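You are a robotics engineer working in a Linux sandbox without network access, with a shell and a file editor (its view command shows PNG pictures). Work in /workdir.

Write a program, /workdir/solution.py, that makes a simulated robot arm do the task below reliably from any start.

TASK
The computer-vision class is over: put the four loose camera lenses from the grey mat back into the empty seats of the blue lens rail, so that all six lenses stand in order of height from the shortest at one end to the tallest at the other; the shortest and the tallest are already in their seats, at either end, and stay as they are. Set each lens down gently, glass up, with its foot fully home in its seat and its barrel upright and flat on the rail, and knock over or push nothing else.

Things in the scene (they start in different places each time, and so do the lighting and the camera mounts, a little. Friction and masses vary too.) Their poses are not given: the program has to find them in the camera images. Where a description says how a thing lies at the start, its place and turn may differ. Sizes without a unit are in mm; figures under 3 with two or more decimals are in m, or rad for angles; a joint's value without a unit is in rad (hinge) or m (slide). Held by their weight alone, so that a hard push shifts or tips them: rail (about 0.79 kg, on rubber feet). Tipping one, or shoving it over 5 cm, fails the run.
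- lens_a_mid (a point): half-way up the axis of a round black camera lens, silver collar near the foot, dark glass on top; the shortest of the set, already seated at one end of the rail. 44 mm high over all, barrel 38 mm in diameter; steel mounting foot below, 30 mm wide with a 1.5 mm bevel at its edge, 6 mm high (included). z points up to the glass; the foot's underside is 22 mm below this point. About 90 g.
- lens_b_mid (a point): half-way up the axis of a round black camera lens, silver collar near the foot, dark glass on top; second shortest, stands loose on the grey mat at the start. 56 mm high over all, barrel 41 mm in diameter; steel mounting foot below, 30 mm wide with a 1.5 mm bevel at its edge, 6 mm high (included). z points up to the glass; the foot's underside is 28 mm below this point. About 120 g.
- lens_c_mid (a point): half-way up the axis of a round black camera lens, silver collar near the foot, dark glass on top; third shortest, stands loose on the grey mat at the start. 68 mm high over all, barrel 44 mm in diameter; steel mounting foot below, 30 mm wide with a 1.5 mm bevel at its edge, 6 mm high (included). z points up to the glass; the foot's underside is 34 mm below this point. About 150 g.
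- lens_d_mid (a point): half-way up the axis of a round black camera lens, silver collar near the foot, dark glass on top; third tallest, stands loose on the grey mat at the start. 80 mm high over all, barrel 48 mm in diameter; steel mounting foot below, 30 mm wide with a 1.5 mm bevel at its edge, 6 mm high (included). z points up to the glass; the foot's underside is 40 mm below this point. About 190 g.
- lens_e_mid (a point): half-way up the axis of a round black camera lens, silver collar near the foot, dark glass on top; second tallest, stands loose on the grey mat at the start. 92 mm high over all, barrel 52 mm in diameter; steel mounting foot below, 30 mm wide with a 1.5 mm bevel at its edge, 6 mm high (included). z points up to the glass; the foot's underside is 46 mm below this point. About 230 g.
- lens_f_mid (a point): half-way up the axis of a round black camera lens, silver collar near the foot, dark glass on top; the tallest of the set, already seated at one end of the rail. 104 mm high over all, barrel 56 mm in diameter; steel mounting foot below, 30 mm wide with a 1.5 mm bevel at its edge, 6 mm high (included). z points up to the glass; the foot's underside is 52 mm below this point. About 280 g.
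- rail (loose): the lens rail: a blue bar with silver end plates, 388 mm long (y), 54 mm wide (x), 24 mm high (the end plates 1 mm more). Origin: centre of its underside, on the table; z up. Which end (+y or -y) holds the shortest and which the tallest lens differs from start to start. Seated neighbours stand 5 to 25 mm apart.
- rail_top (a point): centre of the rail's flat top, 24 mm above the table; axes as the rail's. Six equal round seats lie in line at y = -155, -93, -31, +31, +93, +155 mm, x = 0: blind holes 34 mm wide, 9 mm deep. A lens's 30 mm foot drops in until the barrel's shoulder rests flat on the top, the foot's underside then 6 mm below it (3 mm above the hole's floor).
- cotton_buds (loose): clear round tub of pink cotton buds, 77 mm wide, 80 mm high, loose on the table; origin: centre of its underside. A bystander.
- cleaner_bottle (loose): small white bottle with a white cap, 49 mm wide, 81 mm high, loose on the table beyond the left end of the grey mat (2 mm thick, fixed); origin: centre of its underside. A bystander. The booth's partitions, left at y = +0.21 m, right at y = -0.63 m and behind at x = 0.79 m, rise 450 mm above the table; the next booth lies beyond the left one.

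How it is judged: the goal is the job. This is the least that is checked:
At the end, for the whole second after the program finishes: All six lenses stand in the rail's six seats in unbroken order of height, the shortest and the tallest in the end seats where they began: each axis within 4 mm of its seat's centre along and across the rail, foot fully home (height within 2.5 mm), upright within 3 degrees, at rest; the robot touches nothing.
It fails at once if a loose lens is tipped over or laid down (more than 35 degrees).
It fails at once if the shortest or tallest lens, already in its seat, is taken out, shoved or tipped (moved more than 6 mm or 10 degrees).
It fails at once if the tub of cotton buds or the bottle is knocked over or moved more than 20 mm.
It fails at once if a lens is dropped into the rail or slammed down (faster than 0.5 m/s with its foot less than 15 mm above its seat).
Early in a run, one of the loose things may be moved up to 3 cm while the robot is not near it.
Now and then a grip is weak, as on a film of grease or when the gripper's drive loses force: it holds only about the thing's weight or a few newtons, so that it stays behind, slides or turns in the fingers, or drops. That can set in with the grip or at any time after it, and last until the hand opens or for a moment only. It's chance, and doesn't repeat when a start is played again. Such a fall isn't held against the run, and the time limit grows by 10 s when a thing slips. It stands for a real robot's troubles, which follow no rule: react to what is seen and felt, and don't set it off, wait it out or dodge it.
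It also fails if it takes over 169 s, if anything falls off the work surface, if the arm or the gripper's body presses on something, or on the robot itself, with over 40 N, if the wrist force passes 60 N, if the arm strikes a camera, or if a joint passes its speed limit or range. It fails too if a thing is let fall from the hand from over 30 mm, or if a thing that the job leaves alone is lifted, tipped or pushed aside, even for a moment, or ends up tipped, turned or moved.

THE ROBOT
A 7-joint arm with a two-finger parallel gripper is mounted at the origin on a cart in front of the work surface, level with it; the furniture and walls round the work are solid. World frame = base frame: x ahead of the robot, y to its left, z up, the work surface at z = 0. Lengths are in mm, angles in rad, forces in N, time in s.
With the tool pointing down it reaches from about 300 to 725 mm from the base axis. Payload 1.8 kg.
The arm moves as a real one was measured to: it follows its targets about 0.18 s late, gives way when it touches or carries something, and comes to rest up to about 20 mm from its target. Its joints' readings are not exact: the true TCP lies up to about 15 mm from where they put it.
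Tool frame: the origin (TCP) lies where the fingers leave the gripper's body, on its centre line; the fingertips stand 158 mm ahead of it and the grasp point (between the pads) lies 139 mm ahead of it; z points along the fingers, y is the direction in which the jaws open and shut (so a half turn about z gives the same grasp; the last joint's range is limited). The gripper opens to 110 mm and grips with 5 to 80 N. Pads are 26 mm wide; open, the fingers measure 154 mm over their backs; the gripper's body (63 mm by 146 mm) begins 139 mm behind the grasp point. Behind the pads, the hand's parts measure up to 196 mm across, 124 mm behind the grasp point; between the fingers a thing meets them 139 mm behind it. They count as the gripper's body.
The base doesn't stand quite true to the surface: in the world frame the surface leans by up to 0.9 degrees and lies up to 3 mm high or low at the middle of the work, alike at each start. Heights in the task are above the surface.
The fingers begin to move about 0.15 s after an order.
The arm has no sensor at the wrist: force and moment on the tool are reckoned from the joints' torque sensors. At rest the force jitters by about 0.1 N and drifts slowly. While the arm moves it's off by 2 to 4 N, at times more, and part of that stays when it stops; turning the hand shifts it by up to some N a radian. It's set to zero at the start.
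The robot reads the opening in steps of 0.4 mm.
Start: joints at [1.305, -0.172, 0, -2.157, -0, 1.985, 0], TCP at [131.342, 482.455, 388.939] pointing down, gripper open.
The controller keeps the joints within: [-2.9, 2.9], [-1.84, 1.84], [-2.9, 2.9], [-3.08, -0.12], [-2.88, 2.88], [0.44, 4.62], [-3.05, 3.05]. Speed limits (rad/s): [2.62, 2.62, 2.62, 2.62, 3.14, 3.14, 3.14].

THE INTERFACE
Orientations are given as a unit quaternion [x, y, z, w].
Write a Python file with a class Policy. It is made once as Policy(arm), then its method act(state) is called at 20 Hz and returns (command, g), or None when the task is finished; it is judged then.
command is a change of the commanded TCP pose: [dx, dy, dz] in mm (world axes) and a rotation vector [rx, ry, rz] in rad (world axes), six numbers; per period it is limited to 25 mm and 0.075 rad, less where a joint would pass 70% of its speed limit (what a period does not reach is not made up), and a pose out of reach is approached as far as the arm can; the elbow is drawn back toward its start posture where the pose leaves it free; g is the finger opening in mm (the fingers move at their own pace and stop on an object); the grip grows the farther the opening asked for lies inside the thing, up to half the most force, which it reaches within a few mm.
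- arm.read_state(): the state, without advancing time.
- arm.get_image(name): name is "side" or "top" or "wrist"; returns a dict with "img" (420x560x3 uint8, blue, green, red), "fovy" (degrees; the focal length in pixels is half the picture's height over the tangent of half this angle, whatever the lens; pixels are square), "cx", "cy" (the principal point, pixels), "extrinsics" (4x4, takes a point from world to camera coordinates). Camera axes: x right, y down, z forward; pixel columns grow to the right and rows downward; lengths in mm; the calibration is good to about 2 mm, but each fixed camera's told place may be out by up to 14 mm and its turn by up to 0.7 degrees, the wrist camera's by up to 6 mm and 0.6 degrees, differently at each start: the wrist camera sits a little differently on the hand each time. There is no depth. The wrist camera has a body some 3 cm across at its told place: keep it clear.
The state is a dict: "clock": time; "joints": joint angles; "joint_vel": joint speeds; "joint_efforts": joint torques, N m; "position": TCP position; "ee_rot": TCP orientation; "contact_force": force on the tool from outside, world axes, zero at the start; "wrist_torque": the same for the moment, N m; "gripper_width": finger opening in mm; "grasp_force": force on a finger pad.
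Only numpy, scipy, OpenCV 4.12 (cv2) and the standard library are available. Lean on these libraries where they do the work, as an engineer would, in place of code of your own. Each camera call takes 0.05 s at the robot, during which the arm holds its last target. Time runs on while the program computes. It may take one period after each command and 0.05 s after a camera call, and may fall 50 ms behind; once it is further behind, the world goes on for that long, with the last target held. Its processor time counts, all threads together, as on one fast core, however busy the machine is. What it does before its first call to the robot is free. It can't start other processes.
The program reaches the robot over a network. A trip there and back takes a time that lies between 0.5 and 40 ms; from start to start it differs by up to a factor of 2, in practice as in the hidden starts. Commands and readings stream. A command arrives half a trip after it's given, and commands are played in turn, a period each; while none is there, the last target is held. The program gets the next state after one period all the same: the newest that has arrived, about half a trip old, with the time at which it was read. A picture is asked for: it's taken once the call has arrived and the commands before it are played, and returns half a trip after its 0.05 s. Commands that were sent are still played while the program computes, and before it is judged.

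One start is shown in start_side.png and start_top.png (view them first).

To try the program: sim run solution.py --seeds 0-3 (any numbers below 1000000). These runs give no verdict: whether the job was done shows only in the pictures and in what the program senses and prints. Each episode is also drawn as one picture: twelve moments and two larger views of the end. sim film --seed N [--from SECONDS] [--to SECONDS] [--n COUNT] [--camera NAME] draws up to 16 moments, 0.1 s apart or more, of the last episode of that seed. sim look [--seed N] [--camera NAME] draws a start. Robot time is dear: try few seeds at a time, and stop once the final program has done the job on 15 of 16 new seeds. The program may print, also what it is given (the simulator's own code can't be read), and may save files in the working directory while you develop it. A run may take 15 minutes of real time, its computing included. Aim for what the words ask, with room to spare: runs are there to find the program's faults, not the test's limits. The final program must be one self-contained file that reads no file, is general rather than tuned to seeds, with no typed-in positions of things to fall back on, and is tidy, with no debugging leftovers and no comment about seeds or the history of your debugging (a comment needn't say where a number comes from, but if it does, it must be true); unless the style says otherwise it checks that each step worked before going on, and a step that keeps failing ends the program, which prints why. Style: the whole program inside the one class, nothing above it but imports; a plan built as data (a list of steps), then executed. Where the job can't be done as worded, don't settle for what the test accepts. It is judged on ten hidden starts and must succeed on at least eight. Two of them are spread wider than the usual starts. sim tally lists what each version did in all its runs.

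View /workdir/start_side.png

View /workdir/start_top.png

```bash
cd /workdir; ls -la; sim --help; sim run --help; sim look --help; sim film --help; nproc; python3 -V
```

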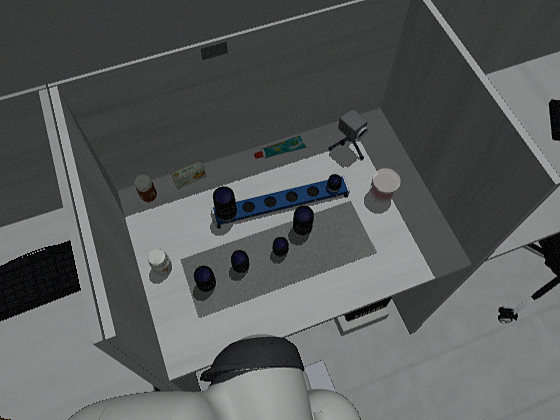

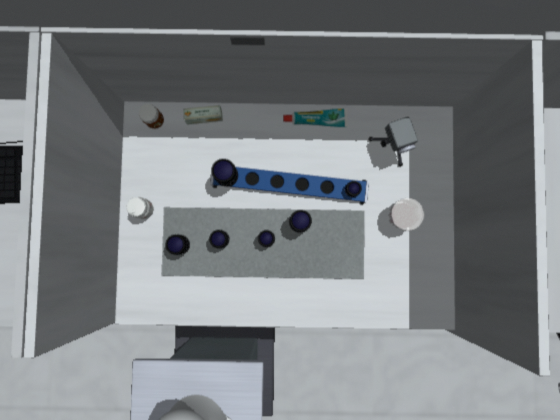

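```text
total 648
drwxr-xr-x  3 agent agent   4096 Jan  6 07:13 .
drwxr-xr-x 23 root  root    4096 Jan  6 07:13 ..
drwxr-xr-x  2 agent agent   4096 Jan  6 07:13 pics
-rw-r--r--  1 agent agent 403814 Jan  1  1970 start_side.png
-rw-r--r--  1 agent agent 245613 Jan  1  1970 start_top.png
usage: sim [-h] {run,look,film,tally} ...

positional arguments:
  {run,look,film,tally}

options:
  -h, --help            show this help message and exit
usage: sim run [-h] [--seeds SEEDS] [--film] program

positional arguments:
  program

options:
  -h, --help     show this help message and exit
  --seeds SEEDS
  --film
usage: sim look [-h] [--seed SEED] [--camera CAMERA]

options:
  -h, --help       show this help message and exit
  --seed SEED
  --camera CAMERA
usage: sim film [-h] [--seed SEED] [--from START] [--to STOP] [--n N]
                [--camera CAMERA]

options:
  -h, --help       show this help message and exit
  --seed SEED
  --from START
  --to STOP
  --n N
  --camera CAMERA
4
Python 3.13.15
```

```bash
cd /workdir; for s in 1 2 3 4; do sim look --seed $s --camera top; done; sim look --seed 1 --camera wrist; ls pics; sim tally; python3 -c "import cv2,scipy,numpy;print(cv2.__version__,scipy.__version__,numpy.__version__)"; pip list 2>/dev/null
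```

```bash
cd /workdir; mkdir -p dev; cat > dev/p0.py <<'E'
import numpy as np, cv2, pickle,time
class Policy:
    def __init__(s,arm):
        s.arm=arm
    def act(s,st):
        np.set_printoptions(precision=3,suppress=True)
        print(st)
        d={}
        for n in ['top','side','wrist']:
            d[n]=s.arm.get_image(n)
            print(n,{k:v for k,v in d[n].items() if k!='img'}, np.linalg.inv(d[n]['extrinsics']))
        pickle.dump(d,open('/workdir/dev/start_%d.pk'%(time.time()*10),'wb'))
        return None
E
sim run dev/p0.py --seeds 0-1; ls dev pics
```

```text
picture: /workdir/pics/look_1.png
picture: /workdir/pics/look_2.png
picture: /workdir/pics/look_3.png
picture: /workdir/pics/look_4.png
picture: /workdir/pics/look_5.png
look_1.png
look_2.png
look_3.png
look_4.png
look_5.png
no runs yet
4.12.0 1.16.1 2.3.5
```

```text
seed 0: ran (1.49 s)
  peaks (forces smoothed over 0.04 s; joint_speed as a share of its limit): {'wrist_N': 0.04, 'joint_speed': 0.0}
  printed:
    {'clock': 0.0, 'joints': array([ 1.305, -0.162,  0.   , -2.156,  0.   ,  1.985,  0.   ]), 'joint_vel': array([-0.002, -0.   , -0.002,  0.   ,  0.001,  0.003,  0.   ]), 'joint_efforts': array([ -0.06 , -28.502,  -0.236,  25.933,   0.749,   2.841,  -0.031]), 'position': array([131.514, 483.089, 384.451]), 'ee_rot': array([ 0.795,  0.607, -0.003,  0.003]), 'contact_force': array([0., 0., 0.]), 'wrist_torque': array([-0.004, -0.003, -0.007]), 'grasp_force': 0.0, 'gripper_width': 110.376}
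    top {'fovy': 41.214827201747724, 'cx': 280.63795028348443, 'cy': 201.954988273346, 'extrinsics': array([[  -0.003,   -1.   ,    0.006, -177.538],
           [  -0.998,    0.003,   -0.066,  543.59 ],
           [   0.066,   -0.006,   -0.998, 1349.495],
           [   0.   ,    0.   ,    0.   ,    1.   ]])} [[  -0.003   -0.998    0.066  452.179]
     [  -1.       0.003   -0.006 -171.064]
     [   0.006   -0.066   -0.998 1383.625]
     [   0.       0.       0.       1.   ]]
    side {'fovy': 44.567326488988805, 'cx': 280.5265117187713, 'cy': 207.26032786230166, 'extrinsics': array([[  -0.423,   -0.906,   -0.004,   30.249],
           [  -0.805,    0.378,   -0.457,  515.647],
           [   0.416,   -0.19 ,   -0.889, 1147.738],
           [   0.   ,    0.   ,    0.   ,    1.   ]])} [[  -0.423   -0.805    0.416  -49.146]
     [  -0.906    0.378   -0.19    50.81 ]
     [  -0.004   -0.457   -0.889 1256.628]
     [   0.       0.       0.       1.   ]]
    wrist {'fovy': 64.1026102715819, 'cx': 281.9490758299784, 'cy': 210.3233882213512, 'extrinsics': array([[  0.965,  -0.263,   0.   , -14.507],
           [ -0.256,  -0.939,   0.231, 456.812],
           [ -0.061,  -0.222,  -0.973, 568.003],
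           [  0.   ,   0.   ,   0.   ,   1.   ]])} [[  0.965  -0.256  -0.061 165.354]
     [ -0.263  -0.939  -0.222 551.368]
     [  0.      0.231  -0.973 447.399]
     [  0.      0.      0.      1.   ]]
seed 1: ran (1.48 s)
  peaks (forces smoothed over 0.04 s; joint_speed as a share of its limit): {'wrist_N': 0.04, 'joint_speed': 0.0}
  printed:
    {'clock': 0.0, 'joints': array([ 1.305, -0.162,  0.   , -2.156,  0.   ,  1.985, -0.   ]), 'joint_vel': array([-0.002,  0.   ,  0.002,  0.002,  0.001,  0.001,  0.001]), 'joint_efforts': array([ -0.058, -28.484,  -0.228,  25.954,   0.764,   2.847,  -0.032]), 'position': array([131.514, 483.089, 384.448]), 'ee_rot': array([ 0.795,  0.607, -0.003,  0.003]), 'contact_force': array([0., 0., 0.]), 'wrist_torque': array([ 0.007, -0.015,  0.004]), 'grasp_force': 0.0, 'gripper_width': 110.376}
    top {'fovy': 41.214827201747724, 'cx': 280.63795028348443, 'cy': 201.954988273346, 'extrinsics': array([[  -0.019,   -1.   ,    0.005, -177.454],
           [  -0.999,    0.019,   -0.043,  503.53 ],
           [   0.043,   -0.006,   -0.999, 1351.685],
           [   0.   ,    0.   ,    0.   ,    1.   ]])} [[  -0.019   -0.999    0.043  442.03 ]
     [  -1.       0.019   -0.006 -178.786]
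     [   0.005   -0.043   -0.999 1372.855]
     [   0.       0.       0.       1.   ]]
    side {'fovy': 44.567326488988805, 'cx': 280.5265117187713, 'cy': 207.26032786230166, 'extrinsics': array([[  -0.446,   -0.895,    0.005,   28.724],
           [  -0.802,    0.397,   -0.445,  523.199],
           [   0.396,   -0.203,   -0.895, 1170.34 ],
           [   0.   ,    0.   ,    0.   ,    1.   ]])} [[  -0.446   -0.802    0.396  -31.271]
     [  -0.895    0.397   -0.203   55.084]
     [   0.005   -0.445   -0.895 1280.721]
     [   0.       0.       0.       1.   ]]
    wrist {'fovy': 64.1026102715819, 'cx': 281.9490758299784, 'cy': 210.3233882213512, 'extrinsics': array([[  0.965,  -0.263,   0.   , -14.507],
           [ -0.256,  -0.939,   0.231, 456.812],
           [ -0.061,  -0.222,  -0.973, 568.005],
           [  0.   ,   0.   ,   0.   ,   1.   ]])} [[  0.965  -0.256  -0.061 165.354]
     [ -0.263  -0.939  -0.222 551.368]
     [  0.      0.231  -0.973 447.401]
     [  0.      0.      0.      1.   ]]
2 run
dev:
p0.py
start_17992196356.pk
start_17992196372.pk

pics:
look_1.png
look_2.png
look_3.png
look_4.png
look_5.png
```

```bash
cd /workdir; python3 -c "
import cv2,numpy as np
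I=[cv2.imread(f'pics/look_{i}.png') for i in range(1,6)]
print([i.shape for i in I])
cv2.imwrite('dev/a.png',np.vstack([np.hstack(I[:2]),np.hstack(I[2:4])]))"
```

View /workdir/dev/a.png

View /workdir/pics/look_5.png

```text
[(420, 560, 3), (420, 560, 3), (420, 560, 3), (420, 560, 3), (420, 560, 3)]
```

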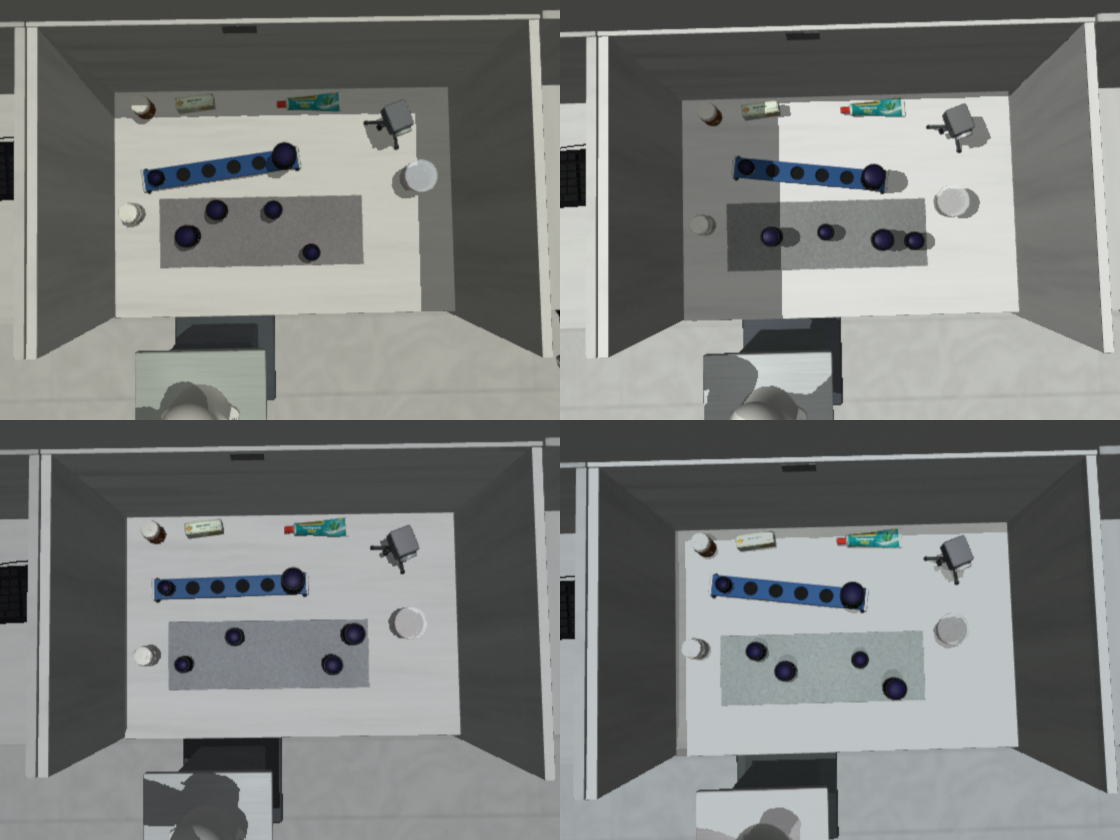

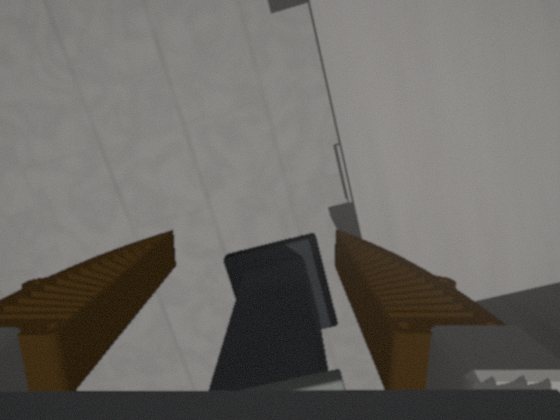

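```bash
cd /workdir; cat > dev/p1.py <<'E'
import numpy as np, cv2, pickle,time
from scipy.spatial.transform import Rotation as Ro
class Policy:
    def __init__(s,arm):
        s.arm=arm; s.gen=None; s.log=[]; s.pics=[]; s.g=110
    def act(s,st):
        s.st=st
        if s.gen is None:
            s.p=np.array([131.342,482.455,388.939]); s.yaw=1.305; s.gen=s.run()
        try: c=next(s.gen)
        except StopIteration:
            pickle.dump((s.log,s.pics),open('/workdir/dev/ex1.pk','wb')); return None
        s.log.append((st,s.p.copy(),s.yaw,s.g))
        return c,s.g
    def to(s,p,yaw):
        c=np.r_[p-s.p,0,0,yaw-s.yaw]; s.p=np.array(p,float); s.yaw=yaw; return c
    def move(s,p,yaw,T):
        p0,y0=s.p.copy(),s.yaw;n=int(T*20);p=np.array(p,float)
        for i in range(1,n+1):
            u=(1-np.cos(np.pi*i/n))/2
            yield s.to(p0+u*(p-p0),y0+u*(yaw-y0))
    def wait(s,T):
        for i in range(int(T*20)): yield np.zeros(6)
    def pic(s,n='wrist'):
        d=s.arm.get_image(n); d['name']=n; d['st']=s.arm.read_state(); s.pics.append(d)
    def run(s):
        s.pic('top');s.pic('side');s.pic()
        yield from s.move([123,453,670],1.305,1.3)
        n=64
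        for i in range(1,n+1):
            u=(1-np.cos(np.pi*i/n))/2;a=1.305+u*(-0.25-1.305)
            yield s.to(np.array([470*np.cos(a),470*np.sin(a),670]),1.305+u*(-np.pi/2-1.305))
        Y=-np.pi/2
        for p in ([500,-60,480],[480,0,380],[480,-200,380],[580,-100,340],[580,0,320],[430,-50,300]):
            yield from s.move(p,Y,1.3); yield from s.wait(.8); s.pic()
        s.pic('top');s.pic('side')
        for g in (80,60,45,20,0,110):
            s.g=g; yield from s.wait(.9); s.pic()
        for ax in range(3):
            for d in (2,2,2,2,-2,-2,-2,-2):
                e=np.zeros(3);e[ax]=d
                yield s.to(s.p+e,Y); yield from s.wait(.5); s.pic()
E
sim run dev/p1.py --seeds 2
cat > dev/an1.py <<'E'
import pickle,numpy as np,cv2
from scipy.spatial.transform import Rotation as Ro
np.set_printoptions(precision=2,suppress=True,linewidth=170)
log,pics=pickle.load(open('dev/ex1.pk','rb'))
for i,(st,p,y,g) in enumerate(log):
    if i%5==0:
        R=Ro.from_quat(st['ee_rot']); Rc=Ro.from_euler('z',y)*Ro.from_euler('x',np.pi)
        print('%.2f'%st['clock'],p,st['position']-p,np.degrees((R*Rc.inv()).as_rotvec()),st['contact_force'],g,'%.1f'%st['gripper_width'])
W=[p['img'] for p in pics]
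cv2.imwrite('dev/a.png',np.vstack([np.hstack(W[3:6]),np.hstack(W[6:9]),np.hstack([W[10],W[12],W[15]])]))
E
python3 dev/an1.py
```

View /workdir/dev/a.png

```text
seed 2: ran (39.63 s, 0.05 s of it while the program computed)
  peaks (forces smoothed over 0.04 s; joint_speed as a share of its limit): {'wrist_N': 1.75, 'joint_speed': 0.35}
seed 2 drawn, picture: /workdir/pics/film_3_2.png
1 run
0.00 [131.31 482.35 389.96] [ 0.2   0.74 -5.51] [-0.47  0.13  0.  ] [0. 0. 0.] 110 110.4
0.43 [130.29 478.75 424.28] [  1.25   4.46 -39.62] [-0.45  0.12  0.  ] [ 0.23 -0.45 -0.87] 110 110.0
0.68 [128.17 471.25 495.84] [  3.39  11.99 -86.03] [-0.53  0.14  0.  ] [ 0.96  0.2  -2.5 ] 110 110.0
0.93 [125.69 462.51 579.3 ] [  3.53  12.17 -93.12] [-0.39  0.11  0.  ] [-0.2  -2.04 -1.94] 110 110.0
1.18 [123.74 455.61 645.12] [  1.35   3.89 -69.97] [ 0.29 -0.08  0.  ] [-0.95 -0.91  0.43] 110 110.0
1.43 [123. 453. 670.] [ -1.45  -6.5  -27.47] [ 0.87 -0.24  0.  ] [ 0.78 -2.59  0.31] 110 110.0
1.68 [133.99 450.5  670.  ] [-11.56  -0.99  -4.56] [ 0.91 -0.27  2.46] [-1.43 -1.81  0.27] 110 110.0
1.93 [164.51 440.27 670.  ] [-30.36  13.12  -8.15] [ 0.42 -0.06  7.84] [-0.85  0.86 -0.59] 110 110.0
2.18 [211.69 419.63 670.  ] [-44.55  23.24  -8.08] [ 0.46  0.12 12.17] [-1.14 -0.98  0.69] 110 110.0
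2.43 [269.76 384.87 670.  ] [-53.17  36.07  -7.58] [ 0.59  0.15 15.74] [-1.84 -0.83 -1.94] 110 110.0
2.68 [331.   333.68 670.  ] [-54.6   51.05  -7.97] [ 0.58  0.09 18.44] [-1.09 -1.51  1.52] 110 110.0
2.93 [386.92 266.82 670.  ] [-48.07  64.99  -8.31] [ 0.57  0.   20.09] [-1.65 -0.83 -1.4 ] 110 110.0
3.18 [430.4  188.82 670.  ] [-35.08  74.48  -8.59] [ 0.54 -0.1  20.62] [-1.29 -1.95  1.18] 110 110.0
3.43 [457.63 107.13 670.  ] [-18.84  76.86  -8.82] [ 0.48 -0.19 19.98] [-3.08 -1.61 -0.39] 110 110.0
3.68 [469.03  30.22 670.  ] [-3.57 71.28 -8.95] [ 0.4  -0.23 18.21] [-2.4  -1.84 -0.05] 110 110.0
3.93 [468.73 -34.52 670.  ] [ 7.43 59.03 -8.95] [ 0.33 -0.23 15.43] [-3.03 -0.27  0.11] 110 110.0
4.18 [462.79 -81.99 670.  ] [12.49 42.43 -8.84] [ 0.28 -0.22 11.79] [-5.11 -0.67  1.48] 110 110.0
4.43 [ 457.08 -109.46  670.  ] [11.96 23.66 -8.68] [ 0.27 -0.21  7.53] [-3.71  1.54  0.76] 110 110.0
4.68 [ 455.55 -116.07  669.31] [ 7.42  2.57 -7.88] [ 0.25 -0.21  2.93] [-3.54 -1.3   0.84] 110 110.0
4.93 [ 461.   -109.2   646.11] [-0.07 -9.88 16.06] [ 0.04 -0.23  1.19] [-2.38  0.17  0.2 ] 110 110.0
5.18 [472.36 -94.87 597.73] [ -4.67 -15.09  46.92] [-0.08  0.76  0.87] [-3.9   0.2   1.36] 110 110.0
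5.43 [485.6  -78.16 541.31] [  0.86 -18.28  52.58] [-0.21  1.13  0.78] [-3.85  0.64  0.94] 110 110.0
5.68 [496.05 -64.98 496.82] [  3.74 -14.39  37.8 ] [-0.4   1.48  0.9 ] [-3.42 -0.44  0.07] 110 110.0
5.93 [500. -60. 480.] [ 5.92 -5.77  8.81] [-0.67  1.72  1.1 ] [-4.43  0.7  -0.36] 110 110.0
6.18 [500. -60. 480.] [ 6.2  -1.55 -7.76] [-0.84  1.93  1.18] [-2.87  1.38 -0.31] 110 110.0
6.43 [500. -60. 480.] [ 5.7  -2.84 -6.57] [-0.93  1.78  0.97] [-2.4   0.08 -0.32] 110 110.0
6.68 [500. -60. 480.] [ 5.46 -2.72 -5.74] [-0.93  1.69  0.87] [-3.4  -0.03 -0.79] 110 110.0
7.00 [498.85 -56.56 474.27] [ 6.55 -5.92  0.19] [-0.92  1.67  0.78] [-2.98 -0.05 -0.4 ] 110 110.0
7.25 [494.65 -43.94 453.24] [ 10.84 -15.19  15.53] [-0.86  1.6   1.  ] [-5.39  0.03  1.27] 110 110.0
7.50 [488.79 -26.38 423.97] [ 14.66 -19.49  22.98] [-0.83  1.6   1.15] [-4.37  0.57 -0.2 ] 110 110.0
7.75 [483.37 -10.11 396.84] [ 14.78 -17.31  19.48] [-0.82  1.68  1.2 ] [-2.43  0.3  -0.39] 110 110.0
8.00 [480.29  -0.87 381.45] [ 11.36 -10.87   6.99] [-0.82  1.77  1.21] [-2.67 -0.4   0.22] 110 110.0
8.25 [480.   0. 380.] [ 7.15 -3.56 -6.96] [-0.83  1.88  1.22] [-4.32  1.04 -0.28] 110 110.0
8.50 [480.   0. 380.] [ 6.04 -2.8  -7.67] [-0.8   1.8   1.22] [-2.76 -0.31 -0.34] 110 110.0
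8.75 [480.   0. 380.] [ 5.88 -2.72 -6.46] [-0.77  1.66  1.2 ] [-3.36 -0.68 -0.91] 110 110.0
9.07 [480.    -2.91 380.  ] [ 5.75  0.65 -6.64] [-0.74  1.68  1.23] [-2.99 -0.44 -0.9 ] 110 110.0
9.32 [480.   -33.69 380.  ] [ 5.72 28.65 -6.64] [-0.74  1.68  0.9 ] [-3.69  0.76 -0.63] 110 110.0
9.57 [480.   -87.95 380.  ] [ 4.88 55.43 -6.66] [-0.45  1.65 -0.31] [-5.18  1.19  0.64] 110 110.0
9.82 [ 480.   -146.47  380.  ] [-0.78 56.85 -6.58] [ 0.31  1.2  -0.63] [-4.05  0.66 -0.36] 110 110.0
10.07 [ 480.   -188.55  380.  ] [-7.28 41.4  -5.62] [ 0.69  0.73 -0.77] [-3.06  0.66 -0.9 ] 110 110.0
10.32 [ 480. -200.  380.] [-6.8  12.97 -5.99] [ 0.5   0.64 -0.81] [-2.62 -0.31 -0.74] 110 110.0
10.57 [ 480. -200.  380.] [-4.03  1.74 -7.67] [ 0.3   0.8  -0.84] [-4.25 -0.45 -0.68] 110 110.0
10.82 [ 480. -200.  380.] [-2.88  3.19 -7.55] [ 0.21  0.82 -0.65] [-3.14 -0.03 -0.55] 110 110.0
11.07 [ 480. -200.  380.] [-2.96  2.98 -7.36] [ 0.11  0.83 -0.68] [-2.96 -0.74 -0.72] 110 110.0
11.38 [ 488.85 -191.15  376.46] [-11.81  -5.84  -3.68] [ 0.02  0.85 -0.68] [-3.38 -0.86  0.12] 110 110.0
11.62 [ 512.27 -167.73  367.09] [-29.06 -20.93   3.78] [-0.17  0.97  0.39] [-3.7   0.79 -0.28] 110 110.0
11.88 [ 541.97 -138.03  355.21] [-37.37 -28.46   6.98] [-0.38  0.89  1.03] [-4.03 -0.46  1.15] 110 110.0
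12.12 [ 567.43 -112.57  345.03] [-33.5  -24.14   4.4 ] [-0.49  0.93  1.11] [-3.87  1.47 -1.91] 110 110.0
12.38 [ 579.64 -100.36  340.15] [-19.96 -11.14  -1.9 ] [-0.53  1.05  1.18] [-3.28  0.82  0.51] 110 110.0
12.62 [ 580. -100.  340.] [-6.97 -1.29 -7.59] [-0.49  1.15  1.22] [-4.37  0.01 -0.4 ] 110 110.0
12.88 [ 580. -100.  340.] [-4.93 -1.44 -7.41] [-0.51  1.06  1.22] [-5.01 -0.76  0.52] 110 110.0
13.12 [ 580. -100.  340.] [-4.72 -1.49 -7.08] [-0.52  1.01  1.22] [-4.5  -0.72  0.17] 110 110.0
13.43 [580.   -96.75 339.35] [-4.72 -4.73 -6.43] [-0.52  1.02  1.22] [-4.8  -1.13  0.23] 110 110.0
13.68 [580.   -78.4  335.68] [ -4.41 -21.32  -2.76] [-0.5   1.01  1.11] [-2.79 -0.5  -0.22] 110 110.0
13.93 [580. -50. 330.] [ -1.58 -31.71   1.98] [-0.41  1.07  1.02] [-2.55 -0.42 -0.91] 110 110.0
14.18 [580.   -21.6  324.32] [  0.94 -29.09   2.59] [-0.3   1.12  1.04] [-1.4  -0.36  0.21] 110 110.0
14.43 [580.    -3.25 320.65] [  0.81 -18.37   0.09] [-0.21  1.15  1.06] [-3.96  0.61 -0.44] 110 110.0
14.68 [580.   0. 320.] [ 0.35 -4.24 -2.73] [-0.18  1.17  1.08] [-2.6   0.52 -0.59] 110 110.0
14.93 [580.   0. 320.] [ 0.24 -1.7  -3.32] [-0.18  1.18  1.1 ] [-3.37  0.47 -1.23] 110 110.0
15.18 [580.   0. 320.] [ 0.26 -1.7  -3.31] [-0.18  1.17  1.1 ] [-3.93  0.7  -0.71] 110 110.0
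15.43 [579.45  -0.18 319.93] [ 0.81 -1.54 -3.23] [-0.18  1.17  1.09] [-3.67  0.7  -0.66] 110 110.0
15.75 [561.14  -6.29 317.49] [18.8   3.95 -1.52] [-0.2   1.2   1.03] [-4.34  0.99 -0.15] 110 110.0
16.00 [522.95 -19.02 312.39] [47.04 11.09 -5.15] [-0.3   1.55  0.48] [-2.78  0.15  2.29] 110 110.0
16.25 [478.4  -33.87 306.45] [57.9  14.2  -5.53] [-0.51  1.95 -0.42] [-1.52  0.28 -0.9 ] 110 110.0
16.50 [443.28 -45.57 301.77] [47.38 11.35 -4.04] [-0.46  2.13 -0.55] [-1.66  0.98 -0.3 ] 110 110.0
16.75 [430. -50. 300.] [22.07  4.43 -5.52] [-0.19  2.11 -0.66] [-4.25 -1.52 -0.67] 110 110.0
17.00 [430. -50. 300.] [ 4.92  1.94 -6.2 ] [-0.08  1.84 -0.69] [-3.24 -0.11 -1.26] 110 110.0
17.25 [430. -50. 300.] [ 3.83  2.07 -6.03] [-0.09  1.69 -0.68] [-3.07 -0.07 -1.43] 110 110.0
17.50 [430. -50. 300.] [ 3.88  2.07 -6.02] [-0.09  1.67 -0.67] [-3.07  0.12 -1.54] 110 110.0
17.93 [430. -50. 300.] [ 3.88  2.07 -6.01] [-0.09  1.67 -0.66] [-3.19  0.12 -1.47] 80 110.0
18.18 [430. -50. 300.] [ 3.88  2.01 -6.01] [-0.09  1.67 -0.66] [-3.09  0.31 -1.26] 80 80.5
18.43 [430. -50. 300.] [ 3.86  1.78 -6.01] [-0.09  1.67 -0.66] [-3.22  0.66 -0.77] 80 80.1
18.68 [430. -50. 300.] [ 3.83  1.58 -6.01] [-0.09  1.67 -0.66] [-3.11  0.59 -0.91] 60 80.1
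18.99 [430. -50. 300.] [ 3.81  1.4  -6.01] [-0.09  1.67 -0.66] [-3.25  1.17 -0.84] 60 64.6
19.24 [430. -50. 300.] [ 3.79  1.25 -6.01] [-0.09  1.67 -0.66] [-3.36  1.3  -0.97] 60 60.1
19.49 [430. -50. 300.] [ 3.78  1.1  -6.01] [-0.09  1.67 -0.66] [-3.11  1.37 -1.11] 60 60.1
19.81 [430. -50. 300.] [ 3.76  0.94 -6.02] [-0.09  1.67 -0.67] [-3.34  1.37 -1.05] 45 60.1
20.06 [430. -50. 300.] [ 3.75  0.85 -6.01] [-0.09  1.67 -0.67] [-3.35  1.39 -1.27] 45 45.4
20.31 [430. -50. 300.] [ 3.74  0.78 -6.01] [-0.09  1.67 -0.66] [-3.52  1.37 -1.43] 45 45.0
20.56 [430. -50. 300.] [ 3.74  0.77 -6.01] [-0.1   1.67 -0.66] [-3.39  1.33 -1.51] 45 45.0
20.88 [430. -50. 300.] [ 3.74  0.75 -6.01] [-0.11  1.67 -0.66] [-3.46  1.27 -1.55] 20 38.2
21.12 [430. -50. 300.] [ 3.74  0.73 -6.01] [-0.12  1.67 -0.65] [-3.46  1.51 -1.55] 20 20.0
21.38 [430. -50. 300.] [ 3.74  0.72 -6.  ] [-0.13  1.67 -0.65] [-3.44  1.57 -1.61] 20 20.0
21.69 [430. -50. 300.] [ 3.74  0.7  -6.  ] [-0.14  1.68 -0.65] [-3.39  1.48 -1.49] 0 20.0
21.94 [430. -50. 300.] [ 3.73  0.69 -6.  ] [-0.14  1.68 -0.65] [-3.36  1.27 -1.46] 0 1.5
22.19 [430. -50. 300.] [ 3.73  0.68 -6.  ] [-0.15  1.68 -0.65] [-3.35  1.36 -1.49] 0 0.4
22.44 [430. -50. 300.] [ 3.73  0.67 -6.  ] [-0.15  1.68 -0.64] [-3.27  1.1  -1.49] 0 0.4
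22.75 [430. -50. 300.] [ 3.73  0.66 -6.  ] [-0.16  1.68 -0.64] [-3.32  1.06 -1.47] 110 0.4
23.00 [430. -50. 300.] [ 3.73  0.65 -6.  ] [-0.16  1.68 -0.64] [-3.35  1.12 -1.39] 110 83.9
23.25 [430. -50. 300.] [ 3.73  0.64 -6.  ] [-0.16  1.68 -0.64] [-3.41  1.14 -1.29] 110 110.0
23.50 [432. -50. 300.] [ 1.73  0.63 -6.  ] [-0.17  1.68 -0.64] [-3.58  1.06 -1.19] 110 110.0
23.81 [432. -50. 300.] [ 2.03  0.72 -5.87] [-0.18  1.59 -0.62] [-4.26  0.44 -0.5 ] 110 110.0
24.06 [432. -50. 300.] [ 2.11  0.8  -5.85] [-0.19  1.57 -0.61] [-3.9   0.68  0.07] 110 110.0
24.38 [434. -50. 300.] [ 0.32  0.82 -5.75] [-0.2   1.51 -0.6 ] [-3.54  0.16  0.16] 110 110.0
24.62 [434. -50. 300.] [ 0.48  0.94 -5.69] [-0.21  1.47 -0.58] [-3.51  0.18  0.24] 110 110.0
24.94 [436. -50. 300.] [-1.43  0.93 -5.65] [-0.21  1.44 -0.58] [-3.49 -0.06  0.14] 110 110.0
25.19 [436. -50. 300.] [-1.15  1.08 -5.53] [-0.22  1.36 -0.56] [-3.4   0.13 -0.44] 110 110.0
25.51 [438. -50. 300.] [-3.14  1.08 -5.53] [-0.23  1.36 -0.56] [-3.53  0.14 -0.42] 110 110.0
25.76 [438. -50. 300.] [-2.79  1.2  -5.39] [-0.24  1.26 -0.54] [-3.44 -0.14 -0.47] 110 110.0
26.07 [436. -50. 300.] [-0.78  1.22 -5.38] [-0.24  1.26 -0.54] [-3.29 -0.12 -0.42] 110 110.0
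26.32 [436. -50. 300.] [-0.79  1.09 -5.38] [-0.24  1.26 -0.55] [-3.63 -0.36 -0.84] 110 110.0
26.57 [434. -50. 300.] [ 1.21  1.05 -5.38] [-0.24  1.26 -0.56] [-3.71 -0.47 -0.8 ] 110 110.0
26.88 [434. -50. 300.] [ 1.19  0.95 -5.38] [-0.24  1.26 -0.57] [-3.88 -0.58 -0.39] 110 110.0
27.12 [434. -50. 300.] [ 1.19  0.88 -5.38] [-0.24  1.26 -0.58] [-3.93 -0.57 -0.5 ] 110 110.0
27.44 [432. -50. 300.] [ 3.18  0.82 -5.38] [-0.24  1.26 -0.59] [-3.91 -0.85 -0.32] 110 110.0
27.69 [432. -50. 300.] [ 3.16  0.69 -5.38] [-0.24  1.26 -0.61] [-3.79 -0.79 -0.13] 110 110.0
28.01 [430. -50. 300.] [ 5.09  0.68 -5.46] [-0.24  1.27 -0.61] [-3.45 -0.7  -0.2 ] 110 110.0
28.26 [430. -50. 300.] [ 4.4   0.59 -6.27] [-0.23  1.38 -0.62] [-3.25 -0.27  0.05] 110 110.0
28.57 [430. -48. 300.] [ 4.37 -1.4  -6.31] [-0.23  1.38 -0.62] [-3.13 -0.45  0.11] 110 110.0
28.82 [430. -48. 300.] [ 4.48 -0.09 -6.35] [-0.27  1.39 -0.45] [-2.16 -0.72  1.05] 110 110.0
29.13 [430. -46. 300.] [ 4.49 -1.97 -6.36] [-0.28  1.39 -0.43] [-2.1  -0.66  1.06] 110 110.0
29.38 [430. -46. 300.] [ 4.53 -0.92 -6.45] [-0.32  1.41 -0.29] [-3.14 -0.2   0.7 ] 110 110.0
29.63 [430. -44. 300.] [ 4.52 -2.63 -6.49] [-0.33  1.41 -0.25] [-3.45 -0.52  1.23] 110 110.0
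29.94 [430. -44. 300.] [ 4.56 -1.88 -6.53] [-0.35  1.42 -0.15] [-3.77 -0.88  0.86] 110 110.0
30.19 [430. -44. 300.] [ 4.57 -1.34 -6.6 ] [-0.37  1.43 -0.08] [-3.92 -0.88  0.88] 110 110.0
30.51 [430. -42. 300.] [ 4.58 -2.93 -6.63] [-0.38  1.44 -0.02] [-4.09 -1.09  0.47] 110 110.0
30.76 [430. -42. 300.] [ 4.6 -2.1 -6.7] [-0.41  1.45  0.09] [-3.91 -0.97  0.33] 110 110.0
31.07 [430. -44. 300.] [ 4.6 -0.1 -6.7] [-0.41  1.45  0.09] [-3.91 -1.05  0.37] 110 110.0
31.32 [430. -44. 300.] [ 4.6 -0.1 -6.7] [-0.41  1.45  0.09] [-3.9  -1.07  0.34] 110 110.0
31.64 [430. -46. 300.] [ 4.6  1.9 -6.7] [-0.41  1.45  0.09] [-3.93 -0.96  0.33] 110 110.0
31.89 [430. -46. 300.] [ 4.55  1.45 -6.7 ] [-0.41  1.45  0.03] [-3.7  -0.19  0.01] 110 110.0
32.20 [430. -48. 300.] [ 4.55  3.39 -6.7 ] [-0.41  1.45  0.02] [-3.95 -0.21 -0.04] 110 110.0
32.45 [430. -48. 300.] [ 4.43  2.21 -6.7 ] [-0.41  1.45 -0.14] [-4.87 -0.5  -0.01] 110 110.0
32.70 [430. -50. 300.] [ 4.39  3.83 -6.7 ] [-0.41  1.45 -0.18] [-5.24 -0.56  0.23] 110 110.0
33.01 [430. -50. 300.] [ 4.3   3.02 -6.7 ] [-0.41  1.45 -0.29] [-5.04 -0.45  0.22] 110 110.0
33.26 [430. -50. 300.] [ 4.22  2.28 -6.7 ] [-0.4   1.45 -0.39] [-5.42 -0.44  0.45] 110 110.0
33.58 [430. -50. 302.] [ 4.22  2.28 -8.7 ] [-0.4   1.45 -0.39] [-5.5  -0.32  0.42] 110 110.0
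33.83 [430. -50. 302.] [ 4.22  2.28 -8.67] [-0.4   1.45 -0.39] [-5.39 -0.39  0.6 ] 110 110.0
34.14 [430. -50. 304.] [  4.23   2.28 -10.55] [-0.4   1.43 -0.39] [-5.44 -0.79  0.28] 110 110.0
34.39 [430. -50. 304.] [ 4.36  2.27 -9.14] [-0.42  1.25 -0.39] [-4.37 -0.17 -0.43] 110 110.0
34.71 [430. -50. 306.] [  4.38   2.24 -10.86] [-0.42  1.21 -0.39] [-4.29 -0.38 -0.75] 110 110.0
34.96 [430. -50. 306.] [ 4.47  2.21 -9.78] [-0.44  1.07 -0.4 ] [-4.31 -0.84 -0.99] 110 110.0
35.27 [430. -50. 308.] [  4.5    2.17 -11.34] [-0.44  1.01 -0.4 ] [-4.53 -0.83 -0.81] 110 110.0
35.52 [430. -50. 308.] [  4.57   2.14 -10.48] [-0.46  0.9  -0.41] [-4.59 -1.13 -0.9 ] 110 110.0
35.77 [430. -50. 306.] [ 4.62  2.12 -7.78] [-0.46  0.81 -0.41] [-3.42 -0.62 -1.28] 110 110.0
36.08 [430. -50. 306.] [ 4.62  2.09 -7.78] [-0.46  0.81 -0.41] [-3.36 -0.62 -1.35] 110 110.0
36.33 [430. -50. 306.] [ 4.62  2.07 -7.78] [-0.46  0.81 -0.41] [-3.53 -0.49 -1.32] 110 110.0
36.64 [430. -50. 304.] [ 4.61  2.05 -5.78] [-0.46  0.81 -0.42] [-3.66 -0.67 -1.34] 110 110.0
36.89 [430. -50. 304.] [ 4.61  2.03 -5.78] [-0.46  0.81 -0.42] [-3.6  -0.66 -1.27] 110 110.0
37.21 [430. -50. 302.] [ 4.5   2.02 -3.91] [-0.46  0.83 -0.42] [-3.52 -0.38 -1.04] 110 110.0
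37.46 [430. -50. 302.] [ 3.59  2.11 -5.02] [-0.45  0.97 -0.42] [-3.34  1.17 -0.34] 110 110.0
37.77 [430. -50. 300.] [ 3.54  2.11 -3.08] [-0.45  0.98 -0.43] [-3.05  0.88 -0.02] 110 110.0
38.02 [430. -50. 300.] [ 2.64  2.19 -4.17] [-0.43  1.12 -0.43] [-3.57  0.55  0.39] 110 110.0
```

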